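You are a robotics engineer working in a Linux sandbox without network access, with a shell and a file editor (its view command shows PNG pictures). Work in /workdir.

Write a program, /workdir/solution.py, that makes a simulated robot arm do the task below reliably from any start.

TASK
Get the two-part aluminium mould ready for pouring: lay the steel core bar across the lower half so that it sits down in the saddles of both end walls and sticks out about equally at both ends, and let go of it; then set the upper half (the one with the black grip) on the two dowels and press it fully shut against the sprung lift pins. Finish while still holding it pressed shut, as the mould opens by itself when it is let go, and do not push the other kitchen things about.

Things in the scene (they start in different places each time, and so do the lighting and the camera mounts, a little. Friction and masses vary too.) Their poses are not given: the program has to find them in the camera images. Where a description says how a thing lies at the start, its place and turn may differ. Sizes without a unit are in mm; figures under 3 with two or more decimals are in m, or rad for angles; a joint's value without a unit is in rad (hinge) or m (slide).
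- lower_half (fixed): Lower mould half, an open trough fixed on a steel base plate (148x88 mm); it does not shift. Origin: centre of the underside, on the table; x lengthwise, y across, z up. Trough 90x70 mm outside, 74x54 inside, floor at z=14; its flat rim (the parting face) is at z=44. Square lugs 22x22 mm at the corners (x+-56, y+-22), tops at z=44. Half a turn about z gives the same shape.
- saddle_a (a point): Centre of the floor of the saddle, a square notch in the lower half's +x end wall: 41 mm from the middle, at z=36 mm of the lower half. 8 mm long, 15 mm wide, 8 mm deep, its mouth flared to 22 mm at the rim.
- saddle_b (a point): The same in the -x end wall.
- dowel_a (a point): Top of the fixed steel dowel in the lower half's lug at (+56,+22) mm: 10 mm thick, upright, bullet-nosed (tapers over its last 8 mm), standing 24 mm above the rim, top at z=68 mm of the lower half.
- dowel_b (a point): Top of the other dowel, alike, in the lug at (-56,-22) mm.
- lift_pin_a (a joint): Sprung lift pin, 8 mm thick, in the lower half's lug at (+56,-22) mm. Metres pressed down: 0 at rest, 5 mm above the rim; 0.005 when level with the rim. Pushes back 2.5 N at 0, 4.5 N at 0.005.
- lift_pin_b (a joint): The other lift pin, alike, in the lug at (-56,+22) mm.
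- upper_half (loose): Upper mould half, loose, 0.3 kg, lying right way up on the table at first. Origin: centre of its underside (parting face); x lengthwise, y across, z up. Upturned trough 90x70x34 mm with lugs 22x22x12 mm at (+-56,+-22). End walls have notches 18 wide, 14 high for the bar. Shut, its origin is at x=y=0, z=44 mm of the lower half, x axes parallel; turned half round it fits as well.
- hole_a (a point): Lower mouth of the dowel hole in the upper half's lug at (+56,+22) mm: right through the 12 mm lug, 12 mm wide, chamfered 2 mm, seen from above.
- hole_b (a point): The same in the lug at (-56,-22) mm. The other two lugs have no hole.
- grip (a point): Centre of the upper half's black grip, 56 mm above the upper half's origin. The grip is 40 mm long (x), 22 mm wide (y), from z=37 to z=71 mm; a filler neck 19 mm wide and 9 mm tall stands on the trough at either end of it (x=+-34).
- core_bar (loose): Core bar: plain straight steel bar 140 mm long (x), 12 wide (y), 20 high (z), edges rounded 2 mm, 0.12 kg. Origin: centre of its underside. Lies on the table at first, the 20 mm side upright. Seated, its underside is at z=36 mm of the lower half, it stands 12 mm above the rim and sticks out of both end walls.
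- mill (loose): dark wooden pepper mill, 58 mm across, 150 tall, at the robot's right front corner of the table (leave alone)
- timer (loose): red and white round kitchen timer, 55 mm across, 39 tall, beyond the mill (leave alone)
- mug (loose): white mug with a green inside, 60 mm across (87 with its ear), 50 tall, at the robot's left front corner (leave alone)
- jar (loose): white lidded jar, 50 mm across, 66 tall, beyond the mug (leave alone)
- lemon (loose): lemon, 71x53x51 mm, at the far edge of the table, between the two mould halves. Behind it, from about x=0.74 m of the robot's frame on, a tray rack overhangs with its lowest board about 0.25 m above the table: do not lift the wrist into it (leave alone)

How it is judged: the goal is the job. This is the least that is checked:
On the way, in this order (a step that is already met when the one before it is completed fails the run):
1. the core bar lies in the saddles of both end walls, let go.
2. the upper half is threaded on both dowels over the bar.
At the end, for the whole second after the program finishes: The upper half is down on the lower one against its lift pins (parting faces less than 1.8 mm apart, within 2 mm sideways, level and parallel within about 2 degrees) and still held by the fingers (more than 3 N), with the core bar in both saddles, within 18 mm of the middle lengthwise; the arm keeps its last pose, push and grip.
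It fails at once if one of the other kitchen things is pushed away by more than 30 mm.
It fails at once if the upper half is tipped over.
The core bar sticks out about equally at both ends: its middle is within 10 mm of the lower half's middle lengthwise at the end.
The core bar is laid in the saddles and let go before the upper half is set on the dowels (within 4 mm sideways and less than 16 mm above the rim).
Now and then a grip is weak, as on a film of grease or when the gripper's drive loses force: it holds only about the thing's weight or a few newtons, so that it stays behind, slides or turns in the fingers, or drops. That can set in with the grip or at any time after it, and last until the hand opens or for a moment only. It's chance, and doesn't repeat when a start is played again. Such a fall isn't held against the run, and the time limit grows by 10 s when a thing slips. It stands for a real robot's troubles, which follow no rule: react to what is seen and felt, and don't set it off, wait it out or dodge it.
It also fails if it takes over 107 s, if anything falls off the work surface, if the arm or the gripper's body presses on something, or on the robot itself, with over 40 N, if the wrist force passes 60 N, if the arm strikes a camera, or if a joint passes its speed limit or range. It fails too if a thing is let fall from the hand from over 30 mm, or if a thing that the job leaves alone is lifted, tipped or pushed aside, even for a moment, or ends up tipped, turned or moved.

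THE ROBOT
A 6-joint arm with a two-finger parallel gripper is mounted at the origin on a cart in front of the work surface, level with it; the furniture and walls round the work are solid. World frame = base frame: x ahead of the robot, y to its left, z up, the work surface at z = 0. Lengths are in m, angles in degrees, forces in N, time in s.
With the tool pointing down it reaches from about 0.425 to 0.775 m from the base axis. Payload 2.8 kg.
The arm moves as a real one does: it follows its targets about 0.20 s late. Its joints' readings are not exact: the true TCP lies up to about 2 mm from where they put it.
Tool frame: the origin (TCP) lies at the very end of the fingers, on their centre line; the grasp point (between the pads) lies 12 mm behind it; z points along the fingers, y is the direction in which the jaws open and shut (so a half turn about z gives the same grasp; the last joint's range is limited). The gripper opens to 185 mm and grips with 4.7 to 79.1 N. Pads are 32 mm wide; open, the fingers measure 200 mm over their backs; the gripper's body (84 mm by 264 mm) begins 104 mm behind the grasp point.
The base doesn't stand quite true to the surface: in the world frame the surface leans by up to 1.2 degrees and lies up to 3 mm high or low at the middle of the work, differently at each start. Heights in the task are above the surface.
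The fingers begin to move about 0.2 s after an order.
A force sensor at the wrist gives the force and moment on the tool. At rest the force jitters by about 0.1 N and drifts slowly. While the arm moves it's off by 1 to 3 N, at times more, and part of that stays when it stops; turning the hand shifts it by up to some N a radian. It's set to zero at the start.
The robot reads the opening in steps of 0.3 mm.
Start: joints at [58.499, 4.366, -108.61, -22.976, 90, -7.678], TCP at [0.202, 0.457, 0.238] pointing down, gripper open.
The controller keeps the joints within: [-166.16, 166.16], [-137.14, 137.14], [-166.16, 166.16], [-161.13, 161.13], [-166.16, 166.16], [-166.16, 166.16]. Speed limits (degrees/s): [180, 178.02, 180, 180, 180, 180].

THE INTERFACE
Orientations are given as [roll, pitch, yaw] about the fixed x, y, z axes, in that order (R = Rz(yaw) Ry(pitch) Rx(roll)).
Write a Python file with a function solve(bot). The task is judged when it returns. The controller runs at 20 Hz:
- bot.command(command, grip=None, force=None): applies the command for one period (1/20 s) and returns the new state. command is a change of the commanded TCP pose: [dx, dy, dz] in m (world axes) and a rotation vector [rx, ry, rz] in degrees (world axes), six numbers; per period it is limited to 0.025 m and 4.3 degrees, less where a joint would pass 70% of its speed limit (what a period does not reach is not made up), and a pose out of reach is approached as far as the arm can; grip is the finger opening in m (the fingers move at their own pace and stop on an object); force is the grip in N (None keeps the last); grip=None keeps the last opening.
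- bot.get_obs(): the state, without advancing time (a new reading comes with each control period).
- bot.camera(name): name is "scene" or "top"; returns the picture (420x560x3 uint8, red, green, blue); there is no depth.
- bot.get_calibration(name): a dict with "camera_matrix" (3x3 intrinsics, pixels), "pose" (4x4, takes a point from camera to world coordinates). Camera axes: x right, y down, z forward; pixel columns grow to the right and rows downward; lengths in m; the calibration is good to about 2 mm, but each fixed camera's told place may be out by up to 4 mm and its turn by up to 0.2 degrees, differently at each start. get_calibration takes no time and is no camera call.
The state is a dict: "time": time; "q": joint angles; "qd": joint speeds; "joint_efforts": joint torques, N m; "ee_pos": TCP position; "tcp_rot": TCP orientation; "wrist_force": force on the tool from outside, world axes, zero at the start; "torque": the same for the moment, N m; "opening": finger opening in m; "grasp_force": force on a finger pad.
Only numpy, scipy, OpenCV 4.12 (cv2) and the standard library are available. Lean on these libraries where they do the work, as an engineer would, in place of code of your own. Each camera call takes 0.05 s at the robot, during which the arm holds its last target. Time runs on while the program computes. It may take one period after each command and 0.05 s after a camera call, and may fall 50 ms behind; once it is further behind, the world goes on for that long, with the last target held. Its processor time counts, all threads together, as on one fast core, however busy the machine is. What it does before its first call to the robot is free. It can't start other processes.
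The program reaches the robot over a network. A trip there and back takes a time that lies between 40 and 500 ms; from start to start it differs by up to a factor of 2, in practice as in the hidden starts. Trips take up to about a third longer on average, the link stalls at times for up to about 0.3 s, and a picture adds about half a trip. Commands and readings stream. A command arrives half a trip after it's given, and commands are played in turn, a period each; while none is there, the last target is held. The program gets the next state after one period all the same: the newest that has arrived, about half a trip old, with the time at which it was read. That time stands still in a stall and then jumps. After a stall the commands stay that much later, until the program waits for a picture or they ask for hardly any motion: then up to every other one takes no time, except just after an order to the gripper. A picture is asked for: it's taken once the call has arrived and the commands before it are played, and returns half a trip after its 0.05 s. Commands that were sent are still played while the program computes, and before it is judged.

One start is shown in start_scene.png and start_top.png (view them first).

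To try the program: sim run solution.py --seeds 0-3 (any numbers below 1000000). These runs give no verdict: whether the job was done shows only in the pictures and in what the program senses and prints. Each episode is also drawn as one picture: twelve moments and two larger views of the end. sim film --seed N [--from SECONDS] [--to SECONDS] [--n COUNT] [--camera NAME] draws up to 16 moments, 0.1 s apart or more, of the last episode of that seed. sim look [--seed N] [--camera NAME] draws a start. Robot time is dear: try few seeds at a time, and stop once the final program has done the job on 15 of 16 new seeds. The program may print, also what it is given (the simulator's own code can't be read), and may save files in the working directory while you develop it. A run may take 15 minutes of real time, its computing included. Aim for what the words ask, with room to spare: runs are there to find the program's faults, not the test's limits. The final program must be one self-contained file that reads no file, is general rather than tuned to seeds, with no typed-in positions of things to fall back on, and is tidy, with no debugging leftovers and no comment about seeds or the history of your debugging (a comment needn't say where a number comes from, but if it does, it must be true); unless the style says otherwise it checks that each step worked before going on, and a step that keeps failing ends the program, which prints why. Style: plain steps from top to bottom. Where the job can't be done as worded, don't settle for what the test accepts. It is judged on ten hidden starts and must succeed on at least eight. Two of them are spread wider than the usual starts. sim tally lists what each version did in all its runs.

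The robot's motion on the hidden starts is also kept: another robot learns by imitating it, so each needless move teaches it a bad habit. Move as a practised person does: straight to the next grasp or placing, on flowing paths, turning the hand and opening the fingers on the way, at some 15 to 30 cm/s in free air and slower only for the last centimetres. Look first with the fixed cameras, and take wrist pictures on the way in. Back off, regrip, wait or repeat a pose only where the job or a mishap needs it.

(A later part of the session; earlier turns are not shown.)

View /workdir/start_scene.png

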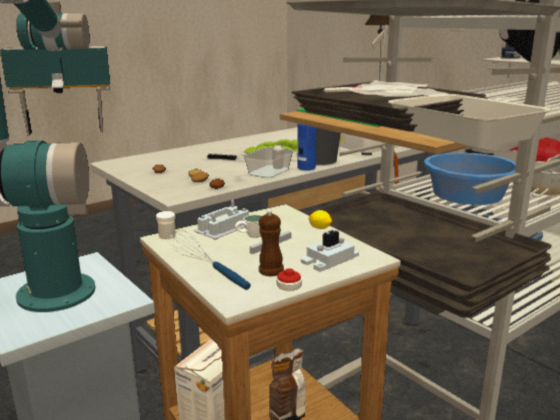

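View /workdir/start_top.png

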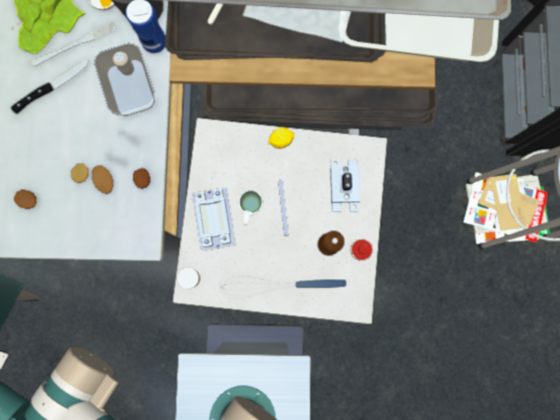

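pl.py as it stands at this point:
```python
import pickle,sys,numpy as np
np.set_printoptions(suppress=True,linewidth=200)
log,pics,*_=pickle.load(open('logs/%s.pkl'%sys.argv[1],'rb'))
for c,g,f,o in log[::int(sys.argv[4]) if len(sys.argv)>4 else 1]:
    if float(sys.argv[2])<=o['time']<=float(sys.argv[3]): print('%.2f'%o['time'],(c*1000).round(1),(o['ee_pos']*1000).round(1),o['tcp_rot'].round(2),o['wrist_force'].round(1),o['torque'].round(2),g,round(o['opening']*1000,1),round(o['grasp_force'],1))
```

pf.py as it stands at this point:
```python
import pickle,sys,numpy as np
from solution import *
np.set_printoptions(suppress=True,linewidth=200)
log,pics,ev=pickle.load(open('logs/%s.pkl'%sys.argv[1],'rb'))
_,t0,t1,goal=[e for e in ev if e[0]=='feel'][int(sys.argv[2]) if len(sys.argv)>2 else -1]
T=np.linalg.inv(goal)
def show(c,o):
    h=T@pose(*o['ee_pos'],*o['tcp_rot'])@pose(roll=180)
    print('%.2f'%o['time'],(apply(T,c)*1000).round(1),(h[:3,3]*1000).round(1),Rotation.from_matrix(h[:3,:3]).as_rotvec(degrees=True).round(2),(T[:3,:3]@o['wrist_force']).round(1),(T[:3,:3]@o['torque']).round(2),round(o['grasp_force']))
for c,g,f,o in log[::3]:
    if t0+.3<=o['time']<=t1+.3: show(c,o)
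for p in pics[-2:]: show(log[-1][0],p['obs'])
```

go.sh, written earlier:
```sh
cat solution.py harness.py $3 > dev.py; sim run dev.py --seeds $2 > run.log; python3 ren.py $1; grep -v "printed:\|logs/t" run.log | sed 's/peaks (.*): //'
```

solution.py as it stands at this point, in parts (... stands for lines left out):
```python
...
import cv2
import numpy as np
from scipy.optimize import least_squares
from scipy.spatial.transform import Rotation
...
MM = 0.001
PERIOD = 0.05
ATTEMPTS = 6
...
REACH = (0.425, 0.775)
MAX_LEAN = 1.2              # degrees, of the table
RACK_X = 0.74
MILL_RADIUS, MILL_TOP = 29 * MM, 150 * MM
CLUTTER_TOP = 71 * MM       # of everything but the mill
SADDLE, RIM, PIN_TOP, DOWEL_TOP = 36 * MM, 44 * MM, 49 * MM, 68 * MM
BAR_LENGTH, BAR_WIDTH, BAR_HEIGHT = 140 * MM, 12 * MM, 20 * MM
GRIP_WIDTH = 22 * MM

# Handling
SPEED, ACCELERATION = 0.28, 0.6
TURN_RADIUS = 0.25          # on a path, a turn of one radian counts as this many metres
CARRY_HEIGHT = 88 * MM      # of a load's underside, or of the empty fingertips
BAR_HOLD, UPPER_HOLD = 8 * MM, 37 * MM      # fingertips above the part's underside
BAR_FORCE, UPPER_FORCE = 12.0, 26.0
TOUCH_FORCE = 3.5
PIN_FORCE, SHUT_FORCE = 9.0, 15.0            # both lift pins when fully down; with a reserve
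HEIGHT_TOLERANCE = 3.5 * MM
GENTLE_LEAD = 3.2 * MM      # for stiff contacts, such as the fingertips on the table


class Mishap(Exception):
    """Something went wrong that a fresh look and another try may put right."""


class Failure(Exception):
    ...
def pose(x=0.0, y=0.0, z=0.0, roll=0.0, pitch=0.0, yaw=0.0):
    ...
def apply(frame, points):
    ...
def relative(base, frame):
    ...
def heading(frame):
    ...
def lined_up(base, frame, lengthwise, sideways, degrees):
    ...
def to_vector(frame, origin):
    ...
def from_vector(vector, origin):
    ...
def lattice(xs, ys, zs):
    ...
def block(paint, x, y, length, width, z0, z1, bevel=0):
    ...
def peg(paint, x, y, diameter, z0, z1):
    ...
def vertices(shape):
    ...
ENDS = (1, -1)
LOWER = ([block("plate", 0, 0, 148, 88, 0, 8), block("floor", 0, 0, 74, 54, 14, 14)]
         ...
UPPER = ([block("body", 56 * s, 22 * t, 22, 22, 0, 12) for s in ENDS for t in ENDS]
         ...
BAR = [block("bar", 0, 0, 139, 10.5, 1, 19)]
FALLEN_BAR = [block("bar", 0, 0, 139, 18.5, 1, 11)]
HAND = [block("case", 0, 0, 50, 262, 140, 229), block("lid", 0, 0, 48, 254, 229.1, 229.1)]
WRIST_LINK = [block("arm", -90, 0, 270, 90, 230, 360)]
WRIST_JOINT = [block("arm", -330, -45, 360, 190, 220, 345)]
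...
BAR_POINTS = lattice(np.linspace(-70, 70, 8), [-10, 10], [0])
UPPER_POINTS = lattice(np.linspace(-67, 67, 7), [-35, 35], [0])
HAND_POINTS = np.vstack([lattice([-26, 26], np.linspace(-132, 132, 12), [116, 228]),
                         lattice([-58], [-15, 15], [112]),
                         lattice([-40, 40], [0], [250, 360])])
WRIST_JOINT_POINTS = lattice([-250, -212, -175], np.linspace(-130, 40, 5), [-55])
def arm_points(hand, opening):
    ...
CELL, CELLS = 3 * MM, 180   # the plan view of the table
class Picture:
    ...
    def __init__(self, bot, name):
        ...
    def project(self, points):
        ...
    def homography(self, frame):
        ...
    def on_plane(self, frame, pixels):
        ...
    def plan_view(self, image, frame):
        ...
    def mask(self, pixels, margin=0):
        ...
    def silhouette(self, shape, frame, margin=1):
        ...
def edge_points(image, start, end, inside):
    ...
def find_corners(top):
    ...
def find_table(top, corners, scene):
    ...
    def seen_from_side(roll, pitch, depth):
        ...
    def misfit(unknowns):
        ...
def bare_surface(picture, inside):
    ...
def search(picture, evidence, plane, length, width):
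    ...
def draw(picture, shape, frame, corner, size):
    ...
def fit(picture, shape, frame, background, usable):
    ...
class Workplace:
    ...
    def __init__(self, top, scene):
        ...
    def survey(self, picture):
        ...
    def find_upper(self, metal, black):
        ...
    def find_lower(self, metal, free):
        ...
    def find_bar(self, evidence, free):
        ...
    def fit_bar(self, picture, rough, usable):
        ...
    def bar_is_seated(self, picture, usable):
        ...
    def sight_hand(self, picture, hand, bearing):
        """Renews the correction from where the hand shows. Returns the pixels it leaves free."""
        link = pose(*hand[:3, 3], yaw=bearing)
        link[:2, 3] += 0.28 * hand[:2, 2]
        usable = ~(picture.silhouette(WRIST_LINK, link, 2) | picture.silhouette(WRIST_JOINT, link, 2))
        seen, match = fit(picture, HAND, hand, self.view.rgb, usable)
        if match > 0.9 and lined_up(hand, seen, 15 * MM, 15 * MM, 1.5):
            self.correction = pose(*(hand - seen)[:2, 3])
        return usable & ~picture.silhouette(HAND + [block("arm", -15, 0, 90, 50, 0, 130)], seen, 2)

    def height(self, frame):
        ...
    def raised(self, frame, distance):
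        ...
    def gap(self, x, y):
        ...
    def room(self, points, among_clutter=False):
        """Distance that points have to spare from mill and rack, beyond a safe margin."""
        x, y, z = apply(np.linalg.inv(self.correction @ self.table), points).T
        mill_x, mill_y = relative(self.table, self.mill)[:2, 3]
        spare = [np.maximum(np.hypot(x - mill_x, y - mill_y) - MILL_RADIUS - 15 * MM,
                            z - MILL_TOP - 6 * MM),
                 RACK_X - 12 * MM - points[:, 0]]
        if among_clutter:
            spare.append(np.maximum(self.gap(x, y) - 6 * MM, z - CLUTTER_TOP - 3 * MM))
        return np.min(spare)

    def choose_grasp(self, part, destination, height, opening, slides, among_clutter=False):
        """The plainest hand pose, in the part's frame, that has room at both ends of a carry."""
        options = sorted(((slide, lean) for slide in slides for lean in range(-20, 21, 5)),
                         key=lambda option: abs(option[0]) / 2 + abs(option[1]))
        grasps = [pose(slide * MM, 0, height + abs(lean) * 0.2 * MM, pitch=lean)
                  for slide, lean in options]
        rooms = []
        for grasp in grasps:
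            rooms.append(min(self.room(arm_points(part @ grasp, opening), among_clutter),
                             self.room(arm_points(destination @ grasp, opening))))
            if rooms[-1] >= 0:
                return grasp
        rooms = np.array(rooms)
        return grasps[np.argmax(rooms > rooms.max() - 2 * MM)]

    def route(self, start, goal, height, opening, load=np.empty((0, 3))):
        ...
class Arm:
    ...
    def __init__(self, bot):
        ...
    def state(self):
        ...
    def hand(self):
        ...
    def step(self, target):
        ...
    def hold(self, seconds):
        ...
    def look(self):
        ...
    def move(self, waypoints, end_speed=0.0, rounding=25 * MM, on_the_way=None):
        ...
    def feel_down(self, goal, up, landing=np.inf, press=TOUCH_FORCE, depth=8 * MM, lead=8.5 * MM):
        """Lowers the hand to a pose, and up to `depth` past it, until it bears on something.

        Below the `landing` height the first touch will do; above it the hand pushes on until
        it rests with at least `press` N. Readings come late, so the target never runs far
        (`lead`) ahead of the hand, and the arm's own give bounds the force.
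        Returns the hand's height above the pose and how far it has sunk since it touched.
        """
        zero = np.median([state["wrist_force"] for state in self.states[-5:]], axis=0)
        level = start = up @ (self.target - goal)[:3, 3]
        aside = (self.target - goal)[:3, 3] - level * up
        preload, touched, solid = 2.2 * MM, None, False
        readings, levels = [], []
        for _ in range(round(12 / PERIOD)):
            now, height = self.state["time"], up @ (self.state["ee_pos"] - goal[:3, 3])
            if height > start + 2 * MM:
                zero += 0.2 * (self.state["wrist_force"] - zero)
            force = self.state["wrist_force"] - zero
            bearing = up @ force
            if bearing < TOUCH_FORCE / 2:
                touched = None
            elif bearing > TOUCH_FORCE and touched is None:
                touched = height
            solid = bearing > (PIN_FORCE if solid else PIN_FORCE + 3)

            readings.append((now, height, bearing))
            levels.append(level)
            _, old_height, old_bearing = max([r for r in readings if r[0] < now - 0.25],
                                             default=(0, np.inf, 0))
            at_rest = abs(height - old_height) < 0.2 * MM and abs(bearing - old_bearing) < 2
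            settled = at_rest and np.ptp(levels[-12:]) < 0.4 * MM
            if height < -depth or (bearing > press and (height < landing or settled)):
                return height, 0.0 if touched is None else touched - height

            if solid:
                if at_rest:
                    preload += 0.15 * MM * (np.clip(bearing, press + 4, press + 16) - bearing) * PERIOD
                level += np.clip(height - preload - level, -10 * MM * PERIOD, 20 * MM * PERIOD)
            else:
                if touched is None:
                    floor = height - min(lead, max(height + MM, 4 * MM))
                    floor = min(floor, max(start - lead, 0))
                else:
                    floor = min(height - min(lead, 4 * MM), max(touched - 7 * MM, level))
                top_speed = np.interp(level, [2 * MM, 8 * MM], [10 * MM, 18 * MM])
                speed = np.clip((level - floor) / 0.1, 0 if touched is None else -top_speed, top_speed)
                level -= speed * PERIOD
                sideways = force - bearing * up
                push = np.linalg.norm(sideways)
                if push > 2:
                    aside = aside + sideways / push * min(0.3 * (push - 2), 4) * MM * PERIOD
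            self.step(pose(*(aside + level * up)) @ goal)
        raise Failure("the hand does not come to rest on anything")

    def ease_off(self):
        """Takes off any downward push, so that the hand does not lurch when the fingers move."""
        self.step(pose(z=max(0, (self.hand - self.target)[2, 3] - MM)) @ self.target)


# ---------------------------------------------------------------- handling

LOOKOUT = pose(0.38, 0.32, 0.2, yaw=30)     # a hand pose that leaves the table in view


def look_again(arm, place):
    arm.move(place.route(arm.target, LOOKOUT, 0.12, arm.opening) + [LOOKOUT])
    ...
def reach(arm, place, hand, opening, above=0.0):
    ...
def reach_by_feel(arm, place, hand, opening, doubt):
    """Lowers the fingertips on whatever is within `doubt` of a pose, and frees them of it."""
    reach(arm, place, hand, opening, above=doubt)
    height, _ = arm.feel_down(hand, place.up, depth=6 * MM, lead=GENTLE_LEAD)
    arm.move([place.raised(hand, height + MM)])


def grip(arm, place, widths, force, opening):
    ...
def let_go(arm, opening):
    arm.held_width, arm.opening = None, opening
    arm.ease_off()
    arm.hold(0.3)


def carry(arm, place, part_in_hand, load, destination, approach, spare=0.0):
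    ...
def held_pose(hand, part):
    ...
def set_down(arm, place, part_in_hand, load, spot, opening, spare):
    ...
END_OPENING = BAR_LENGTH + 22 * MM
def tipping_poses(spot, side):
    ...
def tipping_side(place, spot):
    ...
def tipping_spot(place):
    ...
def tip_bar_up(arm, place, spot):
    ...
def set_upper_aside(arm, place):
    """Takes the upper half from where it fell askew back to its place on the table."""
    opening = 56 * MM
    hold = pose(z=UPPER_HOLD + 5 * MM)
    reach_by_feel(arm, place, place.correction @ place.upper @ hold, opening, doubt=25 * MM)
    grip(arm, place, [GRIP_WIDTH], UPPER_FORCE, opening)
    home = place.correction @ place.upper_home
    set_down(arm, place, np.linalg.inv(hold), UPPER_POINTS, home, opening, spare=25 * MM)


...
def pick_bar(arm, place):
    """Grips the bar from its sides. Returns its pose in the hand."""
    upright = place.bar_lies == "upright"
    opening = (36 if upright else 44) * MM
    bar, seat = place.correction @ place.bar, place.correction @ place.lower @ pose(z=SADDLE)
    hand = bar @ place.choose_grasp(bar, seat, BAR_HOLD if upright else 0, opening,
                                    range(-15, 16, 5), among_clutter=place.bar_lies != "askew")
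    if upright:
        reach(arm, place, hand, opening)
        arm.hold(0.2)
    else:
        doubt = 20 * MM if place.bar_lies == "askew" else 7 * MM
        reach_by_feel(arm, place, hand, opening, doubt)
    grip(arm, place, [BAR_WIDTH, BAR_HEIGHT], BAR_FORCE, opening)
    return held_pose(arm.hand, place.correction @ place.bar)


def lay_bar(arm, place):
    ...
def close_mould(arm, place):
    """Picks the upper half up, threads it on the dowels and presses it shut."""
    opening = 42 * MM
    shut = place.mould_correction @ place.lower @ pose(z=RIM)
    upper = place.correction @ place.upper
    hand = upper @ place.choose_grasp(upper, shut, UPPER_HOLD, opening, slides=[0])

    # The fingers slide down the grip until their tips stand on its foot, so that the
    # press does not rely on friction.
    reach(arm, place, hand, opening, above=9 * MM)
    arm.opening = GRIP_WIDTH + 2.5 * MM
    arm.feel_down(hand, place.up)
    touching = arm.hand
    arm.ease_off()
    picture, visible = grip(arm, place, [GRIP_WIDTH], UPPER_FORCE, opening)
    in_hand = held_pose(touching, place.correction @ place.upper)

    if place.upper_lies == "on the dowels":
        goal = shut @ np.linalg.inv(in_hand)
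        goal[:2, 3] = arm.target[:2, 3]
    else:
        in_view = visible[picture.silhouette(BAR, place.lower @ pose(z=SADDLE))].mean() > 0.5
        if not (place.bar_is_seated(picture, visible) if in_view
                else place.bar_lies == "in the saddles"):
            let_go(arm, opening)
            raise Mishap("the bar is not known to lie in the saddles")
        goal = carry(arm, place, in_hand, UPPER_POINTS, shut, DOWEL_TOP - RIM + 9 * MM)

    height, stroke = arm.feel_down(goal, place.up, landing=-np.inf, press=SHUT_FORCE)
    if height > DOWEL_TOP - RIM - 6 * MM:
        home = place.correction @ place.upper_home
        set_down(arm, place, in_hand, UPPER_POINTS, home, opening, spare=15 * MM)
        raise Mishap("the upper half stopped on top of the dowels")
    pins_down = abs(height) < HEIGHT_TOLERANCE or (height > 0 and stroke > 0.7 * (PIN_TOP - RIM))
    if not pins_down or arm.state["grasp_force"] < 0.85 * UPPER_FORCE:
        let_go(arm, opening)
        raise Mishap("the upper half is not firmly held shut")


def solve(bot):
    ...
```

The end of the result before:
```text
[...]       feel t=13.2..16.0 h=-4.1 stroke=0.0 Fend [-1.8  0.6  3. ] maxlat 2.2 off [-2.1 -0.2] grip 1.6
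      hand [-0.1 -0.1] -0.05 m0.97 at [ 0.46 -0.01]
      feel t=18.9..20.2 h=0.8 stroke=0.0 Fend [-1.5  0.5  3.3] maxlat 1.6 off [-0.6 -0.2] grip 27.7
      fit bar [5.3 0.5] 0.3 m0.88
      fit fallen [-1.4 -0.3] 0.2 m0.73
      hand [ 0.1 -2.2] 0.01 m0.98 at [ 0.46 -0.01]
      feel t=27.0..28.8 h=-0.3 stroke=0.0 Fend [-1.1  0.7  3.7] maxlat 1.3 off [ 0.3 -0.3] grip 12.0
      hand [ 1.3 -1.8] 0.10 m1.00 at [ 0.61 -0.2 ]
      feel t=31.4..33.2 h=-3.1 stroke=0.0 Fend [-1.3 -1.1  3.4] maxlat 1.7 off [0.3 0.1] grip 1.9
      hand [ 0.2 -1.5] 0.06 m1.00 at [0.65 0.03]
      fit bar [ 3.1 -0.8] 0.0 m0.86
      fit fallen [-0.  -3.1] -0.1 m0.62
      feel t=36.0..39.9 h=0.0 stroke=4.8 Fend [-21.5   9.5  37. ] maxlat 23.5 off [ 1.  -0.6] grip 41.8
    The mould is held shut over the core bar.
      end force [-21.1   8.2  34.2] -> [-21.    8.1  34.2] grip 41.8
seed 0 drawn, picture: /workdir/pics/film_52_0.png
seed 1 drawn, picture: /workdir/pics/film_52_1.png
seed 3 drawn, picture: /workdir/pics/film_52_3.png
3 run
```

```bash
cd /workdir; python3 pl.py d000 13.4 15 1 | cut -c1-150; python3 pl.py d000 17.6 18.9 1| cut -c1-150;  python3 pf.py d000; sim film --seed 0 --from 21 --to 30 --n 12 --camera top
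```

```text
13.41 [530.9 -55.9   4. ] [531.7 -56.6   7.7] [-179.34    0.03    6.37] [ 4.1 -3.3 -0.1] [-0.14 -0.15 -0.04] 0.044 44.0 0.0
13.46 [530.9 -55.9   4. ] [531.6 -56.5   6.9] [-179.32    0.03    6.37] [ 3.9 -3.2  0.2] [-0.14 -0.14 -0.04] 0.044 44.0 0.0
13.51 [530.9 -55.9   3.8] [531.5 -56.4   6.2] [-179.3     0.05    6.37] [ 4.  -3.2  0. ] [-0.14 -0.15 -0.05] 0.044 44.0 0.0
13.57 [530.9 -55.9   3.4] [531.4 -56.3   5.7] [-179.29    0.05    6.38] [ 3.9 -3.3 -0. ] [-0.14 -0.14 -0.05] 0.044 44.0 0.0
13.61 [530.9 -55.9   3. ] [531.3 -56.3   5.4] [-179.28    0.06    6.37] [ 4.1 -3.3  0.1] [-0.15 -0.15 -0.05] 0.044 44.0 0.0
13.66 [530.9 -55.9   2.6] [531.3 -56.2   5.2] [-179.27    0.07    6.37] [ 4.2 -3.6  0.1] [-0.16 -0.15 -0.04] 0.044 44.0 0.0
13.72 [530.9 -55.9   2.3] [531.2 -56.2   5. ] [-179.26    0.08    6.37] [ 4.  -3.4  0. ] [-0.15 -0.15 -0.05] 0.044 44.0 0.0
13.76 [530.9 -55.9   2. ] [531.2 -56.2   4.8] [-179.25    0.09    6.37] [ 4.2 -3.4  0. ] [-0.15 -0.15 -0.04] 0.044 44.0 0.0
13.82 [530.9 -55.9   1.8] [531.1 -56.1   4.7] [-179.25    0.1     6.37] [ 4.2 -3.5  0.1] [-0.15 -0.15 -0.05] 0.044 44.0 0.0
13.86 [530.9 -55.9   1.7] [531.1 -56.1   4.6] [-179.24    0.1     6.37] [ 4.  -3.5  0.1] [-0.15 -0.16 -0.05] 0.044 44.0 0.0
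13.92 [530.9 -55.9   1.5] [531.1 -56.1   4.4] [-179.24    0.1     6.37] [ 3.9 -3.4  0.1] [-0.14 -0.15 -0.05] 0.044 44.0 0.0
13.94 [530.9 -55.9   1.4] [531.1 -56.1   4.3] [-179.24    0.1     6.37] [ 3.9 -3.4  0.2] [-0.16 -0.15 -0.05] 0.044 44.0 0.0
14.01 [530.9 -55.9   1.2] [531.1 -56.1   3.8] [-179.24    0.11    6.37] [ 4.  -3.3  0.3] [-0.15 -0.15 -0.05] 0.044 44.0 0.0
14.07 [530.9 -55.9   0.9] [531.  -56.    3.4] [-179.23    0.12    6.37] [ 3.5 -3.   2.2] [-0.17 -0.11 -0.05] 0.044 44.0 1.4
14.10 [530.9 -55.9   0.6] [531.1 -56.1   3.3] [-179.24    0.1     6.37] [-4.7 -0.9 13.1] [ 0.14  1.95 -0.25] 0.044 44.0 6.5
14.16 [530.9 -55.9   1. ] [531.1 -56.1   3.3] [-179.25    0.07    6.37] [-7.4 -0.5 17. ] [ 0.19  2.64 -0.31] 0.044 44.0 8.4
14.22 [530.9 -55.9   2.4] [531.1 -56.1   3.2] [-179.26    0.06    6.37] [-10.1   0.1  20.7] [ 0.29  3.31 -0.34] 0.044 44.0 10.2
14.25 [530.9 -55.9   3.8] [531.1 -56.1   3.2] [-179.26    0.05    6.37] [-12.2   0.6  23.6] [ 0.38  3.84 -0.37] 0.044 44.0 11.7
14.32 [530.9 -55.9   4.3] [531.1 -56.1   3.2] [-179.27    0.03    6.37] [-15.5   1.3  28.1] [ 0.53  4.63 -0.37] 0.044 44.0 13.9
14.37 [530.9 -55.9   4.3] [531.1 -56.1   3.2] [-179.28    0.01    6.37] [-18.2   1.9  31.8] [ 0.68  5.32 -0.36] 0.0 44.0 15.8
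14.41 [530.9 -55.9   4.3] [531.1 -56.1   3.2] [-179.28   -0.      6.37] [-21.2   2.4  36.1] [ 0.83  6.1  -0.33] 0.0 44.0 17.9
14.46 [530.9 -55.9   4.3] [531.2 -56.1   3.1] [-179.29   -0.02    6.37] [-24.1   2.8  40.5] [ 0.99  6.83 -0.3 ] 0.0 44.0 20.2
14.51 [530.9 -55.9   4.3] [531.1 -56.1   3.1] [-179.29   -0.02    6.37] [-22.9   2.7  39.7] [ 0.94  6.55 -0.3 ] 0.0 44.0 19.7
14.57 [530.9 -55.9   4.3] [531.2 -56.1   3.2] [-179.29   -0.02    6.37] [-22.9   2.6  39.8] [ 0.93  6.55 -0.3 ] 0.0 44.0 19.7
14.61 [530.9 -55.9   4.3] [531.1 -56.1   3.2] [-179.29   -0.02    6.37] [-22.9   2.6  39.7] [ 0.94  6.54 -0.31] 0.0 44.0 19.7
14.67 [530.9 -55.9   4.3] [531.1 -56.1   3.2] [-179.29   -0.02    6.37] [-15.   1.  26.] [ 0.55  4.56 -0.37] 0.0 44.0 12.8
14.72 [530.9 -55.9   4.3] [531.1 -56.1   3.3] [-179.28   -0.01    6.37] [-6.2 -1.  17.9] [ 0.1   2.36 -0.3 ] 0.0 44.0 8.8
17.60 [549.2 -57.6   2.8] [549.5 -57.6   6.9] [-179.23   -0.08    8.01] [ 3.9 -3.5 -1.2] [-0.15 -0.14 -0.05] 0.0 20.0 12.0
17.63 [549.2 -57.5   2.5] [549.5 -57.6   6.8] [-179.23   -0.09    8.01] [ 4.  -3.2 -1.1] [-0.15 -0.15 -0.04] 0.0 20.0 12.0
17.69 [549.2 -57.5   2.3] [549.5 -57.6   6.6] [-179.24   -0.09    8.01] [ 3.8 -3.3 -1. ] [-0.15 -0.16 -0.04] 0.0 20.0 12.0
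17.74 [549.2 -57.5   2.2] [549.5 -57.5   6.2] [-179.23   -0.08    8.01] [ 3.7 -3.3 -0.8] [-0.14 -0.15 -0.03] 0.0 20.0 12.0
17.80 [549.2 -57.5   2.2] [549.4 -57.5   5.7] [-179.23   -0.08    8.01] [ 4.  -3.1 -0.7] [-0.14 -0.15 -0.05] 0.0 20.0 12.0
17.85 [549.2 -57.5   1.9] [549.4 -57.4   5.1] [-179.21   -0.07    8.01] [ 4.1 -3.  -1.1] [-0.15 -0.15 -0.03] 0.0 20.0 12.0
17.89 [549.2 -57.5   1.5] [549.3 -57.4   4.7] [-179.2    -0.07    8.01] [ 4.1 -2.9 -0.9] [-0.15 -0.15 -0.05] 0.0 20.0 12.0
17.93 [549.2 -57.5   1.1] [549.3 -57.3   4.3] [-179.2    -0.07    8.01] [ 4.1 -3.1 -0.7] [-0.14 -0.15 -0.05] 0.0 20.0 12.0
17.99 [549.2 -57.5   0.7] [549.3 -57.4   3.6] [-179.2    -0.05    8.01] [ 4.  -3.1 -0.8] [-0.16 -0.14 -0.04] 0.0 20.0 12.0
18.04 [549.2 -57.5   0.2] [549.2 -57.4   3.3] [-179.2    -0.05    8.01] [ 2.4 -2.8  3.3] [-0.08  0.25 -0.06] 0.0 20.0 14.7
18.10 [549.2 -57.5  -0.3] [549.3 -57.4   3.2] [-179.21   -0.08    8.01] [-5.1 -1.2 12.4] [ 0.24  2.21 -0.14] 0.0 20.0 19.0
18.14 [549.2 -57.5   2.2] [549.3 -57.4   3.3] [-179.21   -0.09    8.01] [-3.8 -1.4 10.4] [ 0.2   1.9  -0.14] 0.036000000000000004 20.0 18.2
18.19 [549.2 -57.5   2.2] [549.3 -57.4   3.2] [-179.22   -0.1     8.01] [-7.9 -0.6 16. ] [ 0.39  2.9  -0.17] 0.036000000000000004 20.0 19.9
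18.25 [549.2 -57.5   2.2] [549.5 -57.4   3.2] [-179.23   -0.14    8.01] [-7.2 -1.  15. ] [ 0.27  2.5  -0.13] 0.036000000000000004 20.0 19.0
18.29 [549.2 -57.5   2.2] [549.7 -57.5   3.2] [-179.25   -0.17    8.01] [-8.7 -0.2 21.2] [ 0.47  3.34 -0.18] 0.036000000000000004 20.0 20.6
18.35 [549.2 -57.5   2.2] [550.  -57.6   3.2] [-179.27   -0.23    8.01] [-9.4 -0.5 21.7] [ 0.39  3.3  -0.16] 0.036000000000000004 20.0 20.4
18.38 [549.2 -57.5   2.2] [550.2 -57.6   3.2] [-179.28   -0.26    8.01] [-11.1  -0.1  27. ] [ 0.46  3.91 -0.13] 0.036000000000000004 20.0 21.7
18.45 [549.2 -57.5   2.2] [550.4 -57.6   3.2] [-179.31   -0.3     8.01] [-13.2  -1.4  30.2] [ 0.28  4.46 -0.11] 0.036000000000000004 20.0 22.9
18.50 [549.2 -57.5   3.4] [550.4 -57.6   3.1] [-179.31   -0.3     8.01] [-12.1  -1.7  28.2] [ 0.19  4.12 -0.12] 0.036000000000000004 20.0 22.5
18.54 [549.2 -57.6   5.2] [550.4 -57.6   3.2] [-179.31   -0.3     8.02] [-12.   -1.6  28.2] [ 0.2   4.1  -0.13] 0.036000000000000004 20.0 22.5
18.60 [549.2 -57.6   8.8] [550.5 -56.5   3.1] [-179.15   -0.35    8.03] [-25.1  11.8  40.6] [ 3.15  7.09 -0.34] 0.036000000000000004 22.8 20.2
18.63 [549.2 -57.7  13.9] [550.4 -56.    3.1] [-179.12   -0.35    8.07] [-25.7   6.8  47.3] [ 2.01  7.35 -0.39] 0.036000000000000004 23.7 23.7
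18.69 [549.3 -57.8  20.4] [550.4 -55.6   3.1] [-179.11   -0.35    8.11] [-28.1   9.2  45.8] [ 2.5   7.93 -0.44] 0.036000000000000004 24.6 22.8
18.75 [549.3 -57.9  28.3] [550.3 -55.3   3.1] [-179.1    -0.35    8.14] [-26.6   9.6  46.3] [ 2.63  7.57 -0.45] 0.036000000000000004 25.3 23.0
18.79 [549.3 -58.   37.8] [550.3 -55.    3.1] [-179.09   -0.34    8.15] [-26.9  11.1  44.6] [ 3.    7.66 -0.45] 0.162 25.6 22.1
18.84 [549.4 -58.1  48.6] [550.1 -54.2   3.1] [-178.99   -0.35    8.19] [-28.8  15.7  45.3] [ 3.95  8.   -0.49] 0.162 27.5 22.6
18.90 [549.4 -58.3  59.2] [549.8 -52.6   3.4] [-178.77   -0.33    8.25] [-4.2 15.1 15.1] [ 3.38  1.47 -0.11] 0.162 30.9 8.0
42.46 [ 0.  -0.  27.6] [ 2.6 -6.6 42.4] [-0.14 -0.26  0.39] [ 4.7 -3.5 -2.1] [-0.06 -0.19 -0.06] 26
42.60 [ 0.  -0.  25.1] [ 0.8 -2.4 36.1] [-0.09 -0.13  0.08] [ 4.8 -4.  -3. ] [-0.13 -0.16 -0.06] 26
42.76 [ 0.  -0.  24.3] [ 0.3 -1.1 31.2] [-0.06 -0.05 -0.03] [ 4.9 -4.  -2.8] [-0.16 -0.19 -0.06] 26
42.91 [ 0.  -0.  21.7] [ 0.3 -0.5 28.3] [-0.03 -0.07 -0.03] [ 4.9 -3.7 -3. ] [-0.17 -0.19 -0.06] 26
43.07 [ 0. -0. 19.] [ 0.1 -0.2 25.8] [-0.02 -0.04 -0.01] [ 4.8 -3.9 -2.7] [-0.18 -0.18 -0.06] 26
43.22 [ 0.  -0.  17.1] [ 0.2  0.  24.5] [-0.01 -0.08 -0.  ] [ 4.9 -4.  -2.3] [-0.17 -0.19 -0.05] 26
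43.35 [ 0.  -0.  15.4] [ 0.2  0.1 22.3] [-0.01 -0.07  0.  ] [ 4.8 -3.7 -2.5] [-0.17 -0.19 -0.05] 26
43.49 [ 0.  -0.  12.8] [ 0.   0.1 19.7] [-0.01 -0.05  0.  ] [ 4.9 -3.9 -2.7] [-0.16 -0.17 -0.05] 26
43.65 [ 0.  -0.  10.4] [ 0.1  0.1 17.6] [-0.01 -0.05  0.  ] [ 4.8 -3.9 -2.7] [-0.17 -0.18 -0.05] 26
43.82 [ 0.  -0.   8.6] [ 0.2  0.1 15.6] [-0.01 -0.07 -0.  ] [ 5.1 -3.8 -2.5] [-0.17 -0.19 -0.05] 26
43.88 [ 0.  -0.   6.7] [ 0.2  0.1 14.7] [-0.01 -0.07  0.  ] [ 5.1 -4.2 -2.6] [-0.18 -0.19 -0.04] 26
44.12 [ 0.  -0.   4.9] [-0.   0.1 10.7] [-0.01 -0.04 -0.  ] [ 4.9 -3.9 -2.6] [-0.16 -0.2  -0.06] 26
44.27 [ 0. -0.  3.] [0.  0.1 9.5] [-0.01 -0.05 -0.  ] [ 4.8 -3.9 -2.7] [-0.16 -0.18 -0.06] 26
44.41 [ 0.  -0.   1.4] [0.2 0.1 8.3] [-0.01 -0.07  0.  ] [ 4.6 -4.  -2.9] [-0.16 -0.18 -0.06] 26
44.56 [-0.  -0.  -0.1] [0.3 0.1 6.9] [-0.01 -0.11  0.  ] [ 4.4 -4.  -0.2] [-0.23 -0.21 -0.06] 26
44.72 [-0.  -0.  -0.8] [0.9 0.2 5.5] [ 0.01 -0.2   0.  ] [ 4.3 -4.   2.9] [-0.17  0.04 -0.06] 26
44.87 [-0.  -0.  -0.8] [0.8 0.2 3.6] [ 0.   -0.19  0.  ] [ 4.7 -3.7  4.4] [-0.05 -0.15 -0.06] 26
45.01 [-0.  -0.  -1.1] [0.8 0.2 2.1] [ 0.01 -0.19  0.  ] [ 5.4 -4.   5.8] [-0.11 -0.28 -0.06] 26
45.16 [-0.  -0.  -0.4] [1.1 0.2 1.8] [ 0.   -0.28  0.01] [-8.5 -7.1 22.2] [-1.13  2.77 -0.03] 26
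45.32 [-0.  -0.  -0.4] [1.1 0.2 1.7] [ 0.01 -0.31  0.01] [-12.9  -7.6  27.2] [-1.28  3.89  0.  ] 26
45.46 [-0.  -0.  -0.5] [1.1 0.3 1.7] [ 0.01 -0.34  0.02] [-16.3  -8.1  31.8] [-1.39  4.75  0.01] 26
45.61 [-0.  -0.  -0.5] [1.1 0.3 1.7] [ 0.01 -0.34  0.02] [-16.3  -8.2  31.8] [-1.4   4.74  0.  ] 26
46.11 [-0.  -0.  -0.4] [1.1 0.2 1.7] [ 0.01 -0.34  0.02] [-16.2  -8.2  31.8] [-1.39  4.74 -0.  ] 26
46.52 [-0.  -0.  -0.4] [1.2 0.3 1.8] [ 0.01 -0.34  0.02] [-16.1  -8.1  31.7] [-1.4   4.75 -0.01] 26
picture: /workdir/pics/part_2_0.png
```

```bash
cd /workdir; python3 - <<'E'
exec(open('ed.py').read())
rep("GENTLE_LEAD = 3.2 * MM ","GENTLE_LEAD = 2.5 * MM ")
rep("range(round(12 / PERIOD))","range(round(15 / PERIOD))")
rep("preload, touched, solid = 2.2 * MM","preload, touched, solid = 2.0 * MM")
rep("floor = min(height - min(lead, 4 * MM), max(touched","floor = min(height - min(lead, 3.6 * MM), max(touched")
rep('''            self.step(pose(*(aside + level * up)) @ goal)
''','''
            # The wrist gives outwards under load; the target moves inwards to make up for it.
            inwards = -outwards * 0.12 * MM * np.clip(bearing, 0, PIN_FORCE + 3)
            self.step(pose(*(aside + inwards + level * up)) @ goal)
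''')
rep('''        preload, touched''','''        outwards = np.r_[goal[:2, 3], 0] / np.hypot(*goal[:2, 3])
        preload, touched''')
between("    def ease_off","# ---------------------------------------------------------------- handling",'''    def ease_off(self, keep=0.0):
        """Brings the target back to `keep` below the hand, which takes the push off."""
        self.step(pose(*(self.hand - self.target)[:3, 3] - [0, 0, keep]) @ self.target)


''')
rep("    arm.ease_off()\n    picture","    arm.ease_off(keep=1.2 * MM)\n    picture")
rep('''    height, _ = arm.feel_down(hand, place.up, depth=6 * MM, lead=GENTLE_LEAD)
    arm.move([place.raised(hand, height + MM)])
''','''    arm.feel_down(hand, place.up, depth=6 * MM, lead=GENTLE_LEAD)
    arm.ease_off(keep=-1.2 * MM)
    arm.hold(0.15)
''')
rep('doubt = 20 * MM if place.bar_lies == "askew" else 7 * MM','doubt = 14 * MM if place.bar_lies == "askew" else 7 * MM')
rep("opening, doubt=25 * MM)","opening, doubt=20 * MM)")
rep("if match > 0.9 and lined_up(hand, seen, 15 * MM, 15 * MM, 1.5):","upright = hand[2, 2] > np.cos(np.radians(MAX_TILT + 3))\n        if upright and match > 0.9 and lined_up(hand, seen, 15 * MM, 15 * MM, 1.5):")
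rep("for lean in range(-20, 21, 5)),","for lean in range(-MAX_TILT, MAX_TILT + 1, 5)),")
rep("BAR_FORCE, UPPER_FORCE =","MAX_TILT = 20               # degrees, of the hand about the jaws' axis, to get round the mill\nBAR_FORCE, UPPER_FORCE =")
rep('''        if among_clutter:
''','''        for s in ENDS:
            dowel = apply(relative(self.table, self.lower), [56 * s * MM, 22 * s * MM, DOWEL_TOP])
            spare.append(np.maximum(np.hypot(x - dowel[0], y - dowel[1]) - 15 * MM, z - dowel[2]))
        if among_clutter:
''')
rep("to spare from mill and rack, beyond","to spare from mill, rack and dowels, beyond")
save()
E
(cat inj.py; echo "WHAT=UPPER_POINTS; WHEN=16") > i2.py; sh go.sh e 9-11 i2.py; (cat inj.py; echo "WHAT=BAR_POINTS; WHEN=22") > i3.py; sh go.sh e 12-14 i3.py
```

```text
seed 9: ran (31.42 s, 0.8 s of it while the program computed)
  {'wrist_N': 17.35, 'joint_speed': 0.3}
      survey: upper on the table [0.627 0.052] 21 bar upright [0.459 0.002] -20
      hand [3.8 1.9] -0.12 m0.98 at [0.46 0.  ]
      feel t=7.4..9.1 h=0.1 stroke=0.0 Fend [-0.9  1.2  3.9] maxlat 1.5 off [0.6 0.2] grip 12.0
      hand [3.9 1.8] -0.12 m0.99 at [ 0.55 -0.12]
      feel t=11.6..13.2 h=-1.1 stroke=0.0 Fend [-1.9 -0.3  4. ] maxlat 2.0 off [0.7 0.2] grip 2.5
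      hand [4.  1.7] -0.15 m0.99 at [0.63 0.05]
      fit bar [ 4.3 -0.6] -0.1 m0.90
      fit fallen [-0.4  1.4] 0.1 m0.67
    Looking again: the part slipped out of the fingers.
      fit upper [3.8 0. ] -0.7 m0.98
      fit bar [ 4.2 -0.5] -0.1 m0.89
      fit fallen [-0.4  1.1] 0.0 m0.69
      survey: upper on the table [0.588 0.013] 29 bar in the saddles [ 0.548 -0.122] 9
      feel t=21.1..22.6 h=-0.8 stroke=0.0 Fend [-1.7  2.   3.1] maxlat 2.6 off [0.5 0.1] grip 1.5
      hand [3.9 1.8] -0.16 m0.99 at [0.59 0.01]
      fit bar [ 4.3 -0.6] -0.1 m0.90
      fit fallen [-0.3  1.6] 0.1 m0.65
      feel t=25.1..29.1 h=0.4 stroke=4.5 Fend [-1.2  0.9 18.6] maxlat 3.2 off [ 1.1 -0.1] grip 44.0
    The mould is held shut over the core bar.
      end force [-2.9 -0.5 16.1] -> [-3.  -0.4 16.2] grip 44.0
seed 10: ran (28.65 s, 0.64 s of it while the program computed)
  {'wrist_N': 23.14, 'joint_speed': 0.24}
      survey: upper on the table [ 0.546 -0.192] 0 bar upright [ 0.501 -0.06 ] -14
      hand [0.4 1.9] -0.19 m0.99 at [ 0.5  -0.06]
      feel t=6.9..8.3 h=0.0 stroke=0.0 Fend [-1.  -0.3  2.8] maxlat 1.0 off [0.2 0.1] grip 12.0
      hand [0.6 1.6] -0.22 m0.99 at [0.59 0.01]
      feel t=10.7..11.7 h=2.1 stroke=0.0 Fend [-1.5  2.2  6. ] maxlat 2.7 off [0.3 0.1] grip 3.2
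      hand [0.4 1.7] -0.14 m0.99 at [ 0.55 -0.2 ]
      fit bar [2.4 1.3] 0.1 m0.92
      fit fallen [ 0.5 -2.3] -0.3 m0.67
    Looking again: the part slipped out of the fingers.
      fit upper [0.4 0.1] -3.9 m0.98
      fit bar [2.4 1.2] 0.1 m0.93
      fit fallen [ 0.5 -1.8] -0.2 m0.72
      survey: upper on the table [ 0.56  -0.146] 1 bar in the saddles [0.589 0.01 ] -12
      feel t=19.6..20.6 h=2.1 stroke=0.0 Fend [-1.9  1.4  5.8] maxlat 2.3 off [ 0.4 -0. ] grip 3.1
      hand [0.3 1.9] -0.14 m0.99 at [ 0.56 -0.15]
      fit bar [2.4 1.2] 0.1 m0.92
      fit fallen [ 0.2 -3.1] -1.1 m0.73
      feel t=23.0..26.6 h=-0.1 stroke=4.8 Fend [-7.  -4.6 25.1] maxlat 8.9 off [ 0.6 -0.1] grip 41.0
    The mould is held shut over the core bar.
      end force [-5.3 -3.1 21.8] -> [-5.2 -3.1 21.7] grip 41.0
seed 11: ran (33.93 s, 0.82 s of it while the program computed)
  {'wrist_N': 19.9, 'joint_speed': 0.32}
      survey: upper on the table [ 0.536 -0.232] -4 bar upright [ 0.533 -0.115] 11
      hand [-5.2  0. ] -0.03 m0.99 at [ 0.53 -0.12]
      feel t=7.9..9.7 h=-0.5 stroke=0.0 Fend [-0.6 -0.1  3.4] maxlat 1.3 off [0.4 0.3] grip 12.0
      hand [-5.4 -0.4] -0.03 m0.99 at [0.54 0.07]
      feel t=12.7..14.4 h=-2.4 stroke=0.0 Fend [-1.2  1.9  4.3] maxlat 2.2 off [0.2 0. ] grip 2.3
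      hand [-5.  -0.1] 0.01 m1.00 at [ 0.54 -0.23]
      fit bar [ 2.2 -0.2] 0.0 m0.95
      fit fallen [ 0.3 -3.5] 0.3 m0.31
    Looking again: the part slipped out of the fingers.
      fit upper [ 0.3 -0.1] -1.4 m0.98
      fit bar [ 2.5 -0.1] 0.0 m0.95
      fit fallen [ 0.1 -3.6] 0.2 m0.33
      survey: upper on the table [ 0.537 -0.176] -6 bar in the saddles [0.539 0.073] -16
      feel t=22.6..24.4 h=-2.6 stroke=0.0 Fend [-1.9  1.2  5.3] maxlat 2.3 off [ 0.3 -0. ] grip 2.4
      hand [-5.2 -0.1] -0.03 m0.99 at [ 0.54 -0.18]
      fit bar [ 2.2 -0.2] 0.0 m0.95
      fit fallen [ 0.4 -3.5] 0.2 m0.30
      feel t=27.4..31.5 h=-0.6 stroke=4.6 Fend [-2.9  0.5 22.2] maxlat 4.3 off [1.1 0.5] grip 40.7
    The mould is held shut over the core bar.
      end force [-4.   1.6 19.6] -> [-4.1  1.6 19.6] grip 40.7
seed 9 drawn, picture: /workdir/pics/film_55_9.png
seed 10 drawn, picture: /workdir/pics/film_55_10.png
seed 11 drawn, picture: /workdir/pics/film_55_11.png
3 run
seed 12: ran (58.98 s, 1.18 s of it while the program computed)
  {'wrist_N': 31.5, 'joint_speed': 0.42}
      survey: upper on the table [0.475 0.098] -12 bar upright [ 0.494 -0.241] -6
      hand [-0.6  3.3] -0.29 m1.00 at [ 0.49 -0.24]
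    Looking again: the part slipped out of the fingers.
      fit upper [1.8 1.1] -2.0 m0.98
      fit bar [ 3.5 -1.9] 2.0 m0.43
      fit fallen [-0.5  4.7] -2.0 m0.82
      fit bar [0.1 0.6] -1.2 m0.69
      fit fallen [ 1.1 -3.7] -1.1 m0.82
      survey: upper on the table [0.475 0.098] -12 bar askew [ 0.47  -0.119] -11
      feel t=13.8..16.6 h=5.3 stroke=0.0 Fend [-7.   2.9 10.7] maxlat 7.6 off [0.2 0.4] grip 5.4
      hand [-0.9  3.3] -0.15 m0.99 at [ 0.47 -0.12]
      feel t=19.3..22.6 h=2.7 stroke=0.1 Fend [-1.6 -0.5  6.2] maxlat 1.6 off [0.6 0.6] grip 12.0
      feel t=25.6..28.1 h=-0.3 stroke=0.0 Fend [-2.3  0.1  2.4] maxlat 2.3 off [ 0.2 -0.3] grip 1.8
      hand [-1.   4.9] -1.21 m0.97 at [ 0.54 -0.04]
      feel t=30.9..33.0 h=-0.3 stroke=0.0 Fend [-0.9  0.1  4.9] maxlat 0.9 off [ 0.6 -0.7] grip 26.0
      fit bar [2. 1.] -0.1 m0.68
      fit fallen [2.9 3.5] -0.1 m0.69
      hand [-0.5  3. ] -0.13 m0.98 at [ 0.54 -0.04]
      feel t=39.0..40.5 h=0.3 stroke=0.0 Fend [0.  1.2 3.3] maxlat 1.8 off [0.4 0.4] grip 12.0
      hand [-0.4  3.1] -0.17 m0.98 at [ 0.47 -0.12]
      feel t=42.9..43.9 h=1.1 stroke=0.0 Fend [-2.2 -0.4  5.7] maxlat 2.3 off [0.4 0.5] grip 3.4
      hand [-0.2  2.6] -0.26 m0.96 at [0.48 0.1 ]
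      fit bar [3.2 0.7] -0.2 m0.95
      fit fallen [1.9 0.2] 0.5 m0.70
    Looking again: the part slipped out of the fingers.
      fit upper [1.6 1.2] -2.1 m0.98
      fit bar [3.1 0.6] 0.1 m0.91
      fit fallen [1.6 0.5] -0.0 m0.76
      survey: upper on the table [0.472 0.098] -12 bar in the saddles [ 0.467 -0.121] -11
      feel t=49.6..50.7 h=1.1 stroke=0.0 Fend [-2.5  0.6  7.3] maxlat 2.6 off [0.6 0.3] grip 3.6
      hand [-0.3  2.6] -0.24 m0.95 at [0.47 0.1 ]
      fit bar [3.3 0.8] -0.2 m0.95
      fit fallen [1.9 0.2] 0.5 m0.70
      feel t=53.2..57.0 h=-0.0 stroke=4.8 Fend [-11.2   2.9  25.8] maxlat 13.0 off [ 0.5 -0. ] grip 41.9
    The mould is held shut over the core bar.
      end force [-10.6   3.2  23.1] -> [-10.7   3.4  23.1] grip 41.9
seed 13: ran (35.19 s, 0.92 s of it while the program computed)
  {'wrist_N': 26.4, 'joint_speed': 0.28}
      survey: upper on the table [0.609 0.059] -22 bar upright [ 0.482 -0.109] -12
      hand [5.8 2.1] -0.06 m0.99 at [ 0.48 -0.11]
    Looking again: the part slipped out of the fingers.
      fit upper [2.7 2.3] -2.4 m0.98
      fit bar [-26.9   0.8] 0.5 m0.88
      fit fallen [0.8 1.5] -0.9 m0.53
      fit bar [ 0.6 -0.5] 2.5 m0.89
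      fit fallen [1.1 0.7] 1.6 m0.55
      survey: upper on the table [0.609 0.059] -22 bar askew [ 0.579 -0.186] -8
      feel t=14.1..16.7 h=4.5 stroke=0.0 Fend [-2.6  2.2  3.3] maxlat 3.4 off [ 0.  -0.1] grip 2.0
      hand [6.1 2.8] -0.07 m1.00 at [ 0.57 -0.19]
      feel t=18.7..22.1 h=3.6 stroke=0.2 Fend [ 2.3 -0.8 12.7] maxlat 3.4 off [ 2.5 -0.6] grip 12.0
      hand [4.6 3.1] -0.05 m1.00 at [ 0.6  -0.19]
      feel t=24.7..26.0 h=0.2 stroke=0.0 Fend [-1.2 -0.5  4. ] maxlat 1.3 off [0.2 0.4] grip 2.0
      hand [5.4 2.2] -0.14 m0.98 at [0.61 0.06]
      fit bar [ 2.5 -0.4] 0.2 m0.88
      fit fallen [0.3 0.8] 0.5 m0.64
      feel t=28.9..33.2 h=0.1 stroke=5.0 Fend [-3.8  2.  15.7] maxlat 9.8 off [-0.8  0.1] grip 36.7
    The mould is held shut over the core bar.
      end force [-1.8  3.2 13. ] -> [-1.5  3.2 12.9] grip 36.7
seed 14: ran (49.38 s, 1.09 s of it while the program computed)
  {'wrist_N': 28.17, 'joint_speed': 0.4}
      survey: upper on the table [0.542 0.103] -3 bar upright [0.505 0.027] 1
      hand [-2.   5.5] 0.06 m0.99 at [0.51 0.03]
    Looking again: the part slipped out of the fingers.
      fit upper [2.  1.1] -2.5 m0.98
      fit bar [2.  3.9] -1.1 m-332.55
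      fit bar [-3.9 -1.3] -0.8 m0.66
      fit fallen [-1.9  0. ] -1.6 m0.95
      survey: upper on the table [0.542 0.103] -3 bar on its side [ 0.539 -0.117] 13
      feel t=13.3..15.9 h=0.1 stroke=0.0 Fend [-6.6  2.9  8.3] maxlat 7.2 off [0.2 0.2] grip 4.3
      hand [-1.4  5.6] 0.10 m0.99 at [ 0.54 -0.12]
      feel t=18.3..19.9 h=-0.4 stroke=0.0 Fend [-1.8  0.2  7.1] maxlat 1.8 off [0.8 0.3] grip 12.0
      feel t=22.9..26.0 h=-1.7 stroke=0.0 Fend [-3.   0.5  3.4] maxlat 3.0 off [-0.5 -0.5] grip 2.1
      hand [-1.7  8.2] -1.30 m0.96 at [ 0.54 -0.12]
      feel t=28.8..29.0 h=12.6 stroke=0.0 Fend [-1.8 -1.2  7.6] maxlat 2.1 off [-9.   1.2] grip 28.8
      fit bar [-1.   5.3] 0.5 m0.78
      fit fallen [1.7 6.4] 0.5 m0.81
      hand [-1.4  5.6] 0.07 m0.99 at [ 0.54 -0.11]
      feel t=35.0..36.5 h=0.1 stroke=0.0 Fend [-0.5  1.1  3.3] maxlat 1.2 off [0.6 0.2] grip 12.0
      hand [-0.8  5.5] 0.09 m1.00 at [ 0.54 -0.21]
      feel t=39.2..40.6 h=-0.6 stroke=0.0 Fend [-1.8 -0.2  5.1] maxlat 1.8 off [0.5 0.5] grip 2.7
      hand [-2.3  5.4] 0.02 m0.99 at [0.54 0.1 ]
      fit bar [ 6.5 -0.6] 0.1 m0.92
      fit fallen [0.1 2.5] 1.4 m0.49
      feel t=43.6..47.4 h=0.5 stroke=4.8 Fend [-2.3  1.3 17.8] maxlat 4.6 off [0.7 0. ] grip 47.3
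    The mould is held shut over the core bar.
      end force [-1.8  1.2 15.4] -> [-1.7  1.1 15.3] grip 47.3
seed 12 drawn, picture: /workdir/pics/film_58_12.png
seed 13 drawn, picture: /workdir/pics/film_58_13.png
seed 14 drawn, picture: /workdir/pics/film_58_14.png
3 run
```

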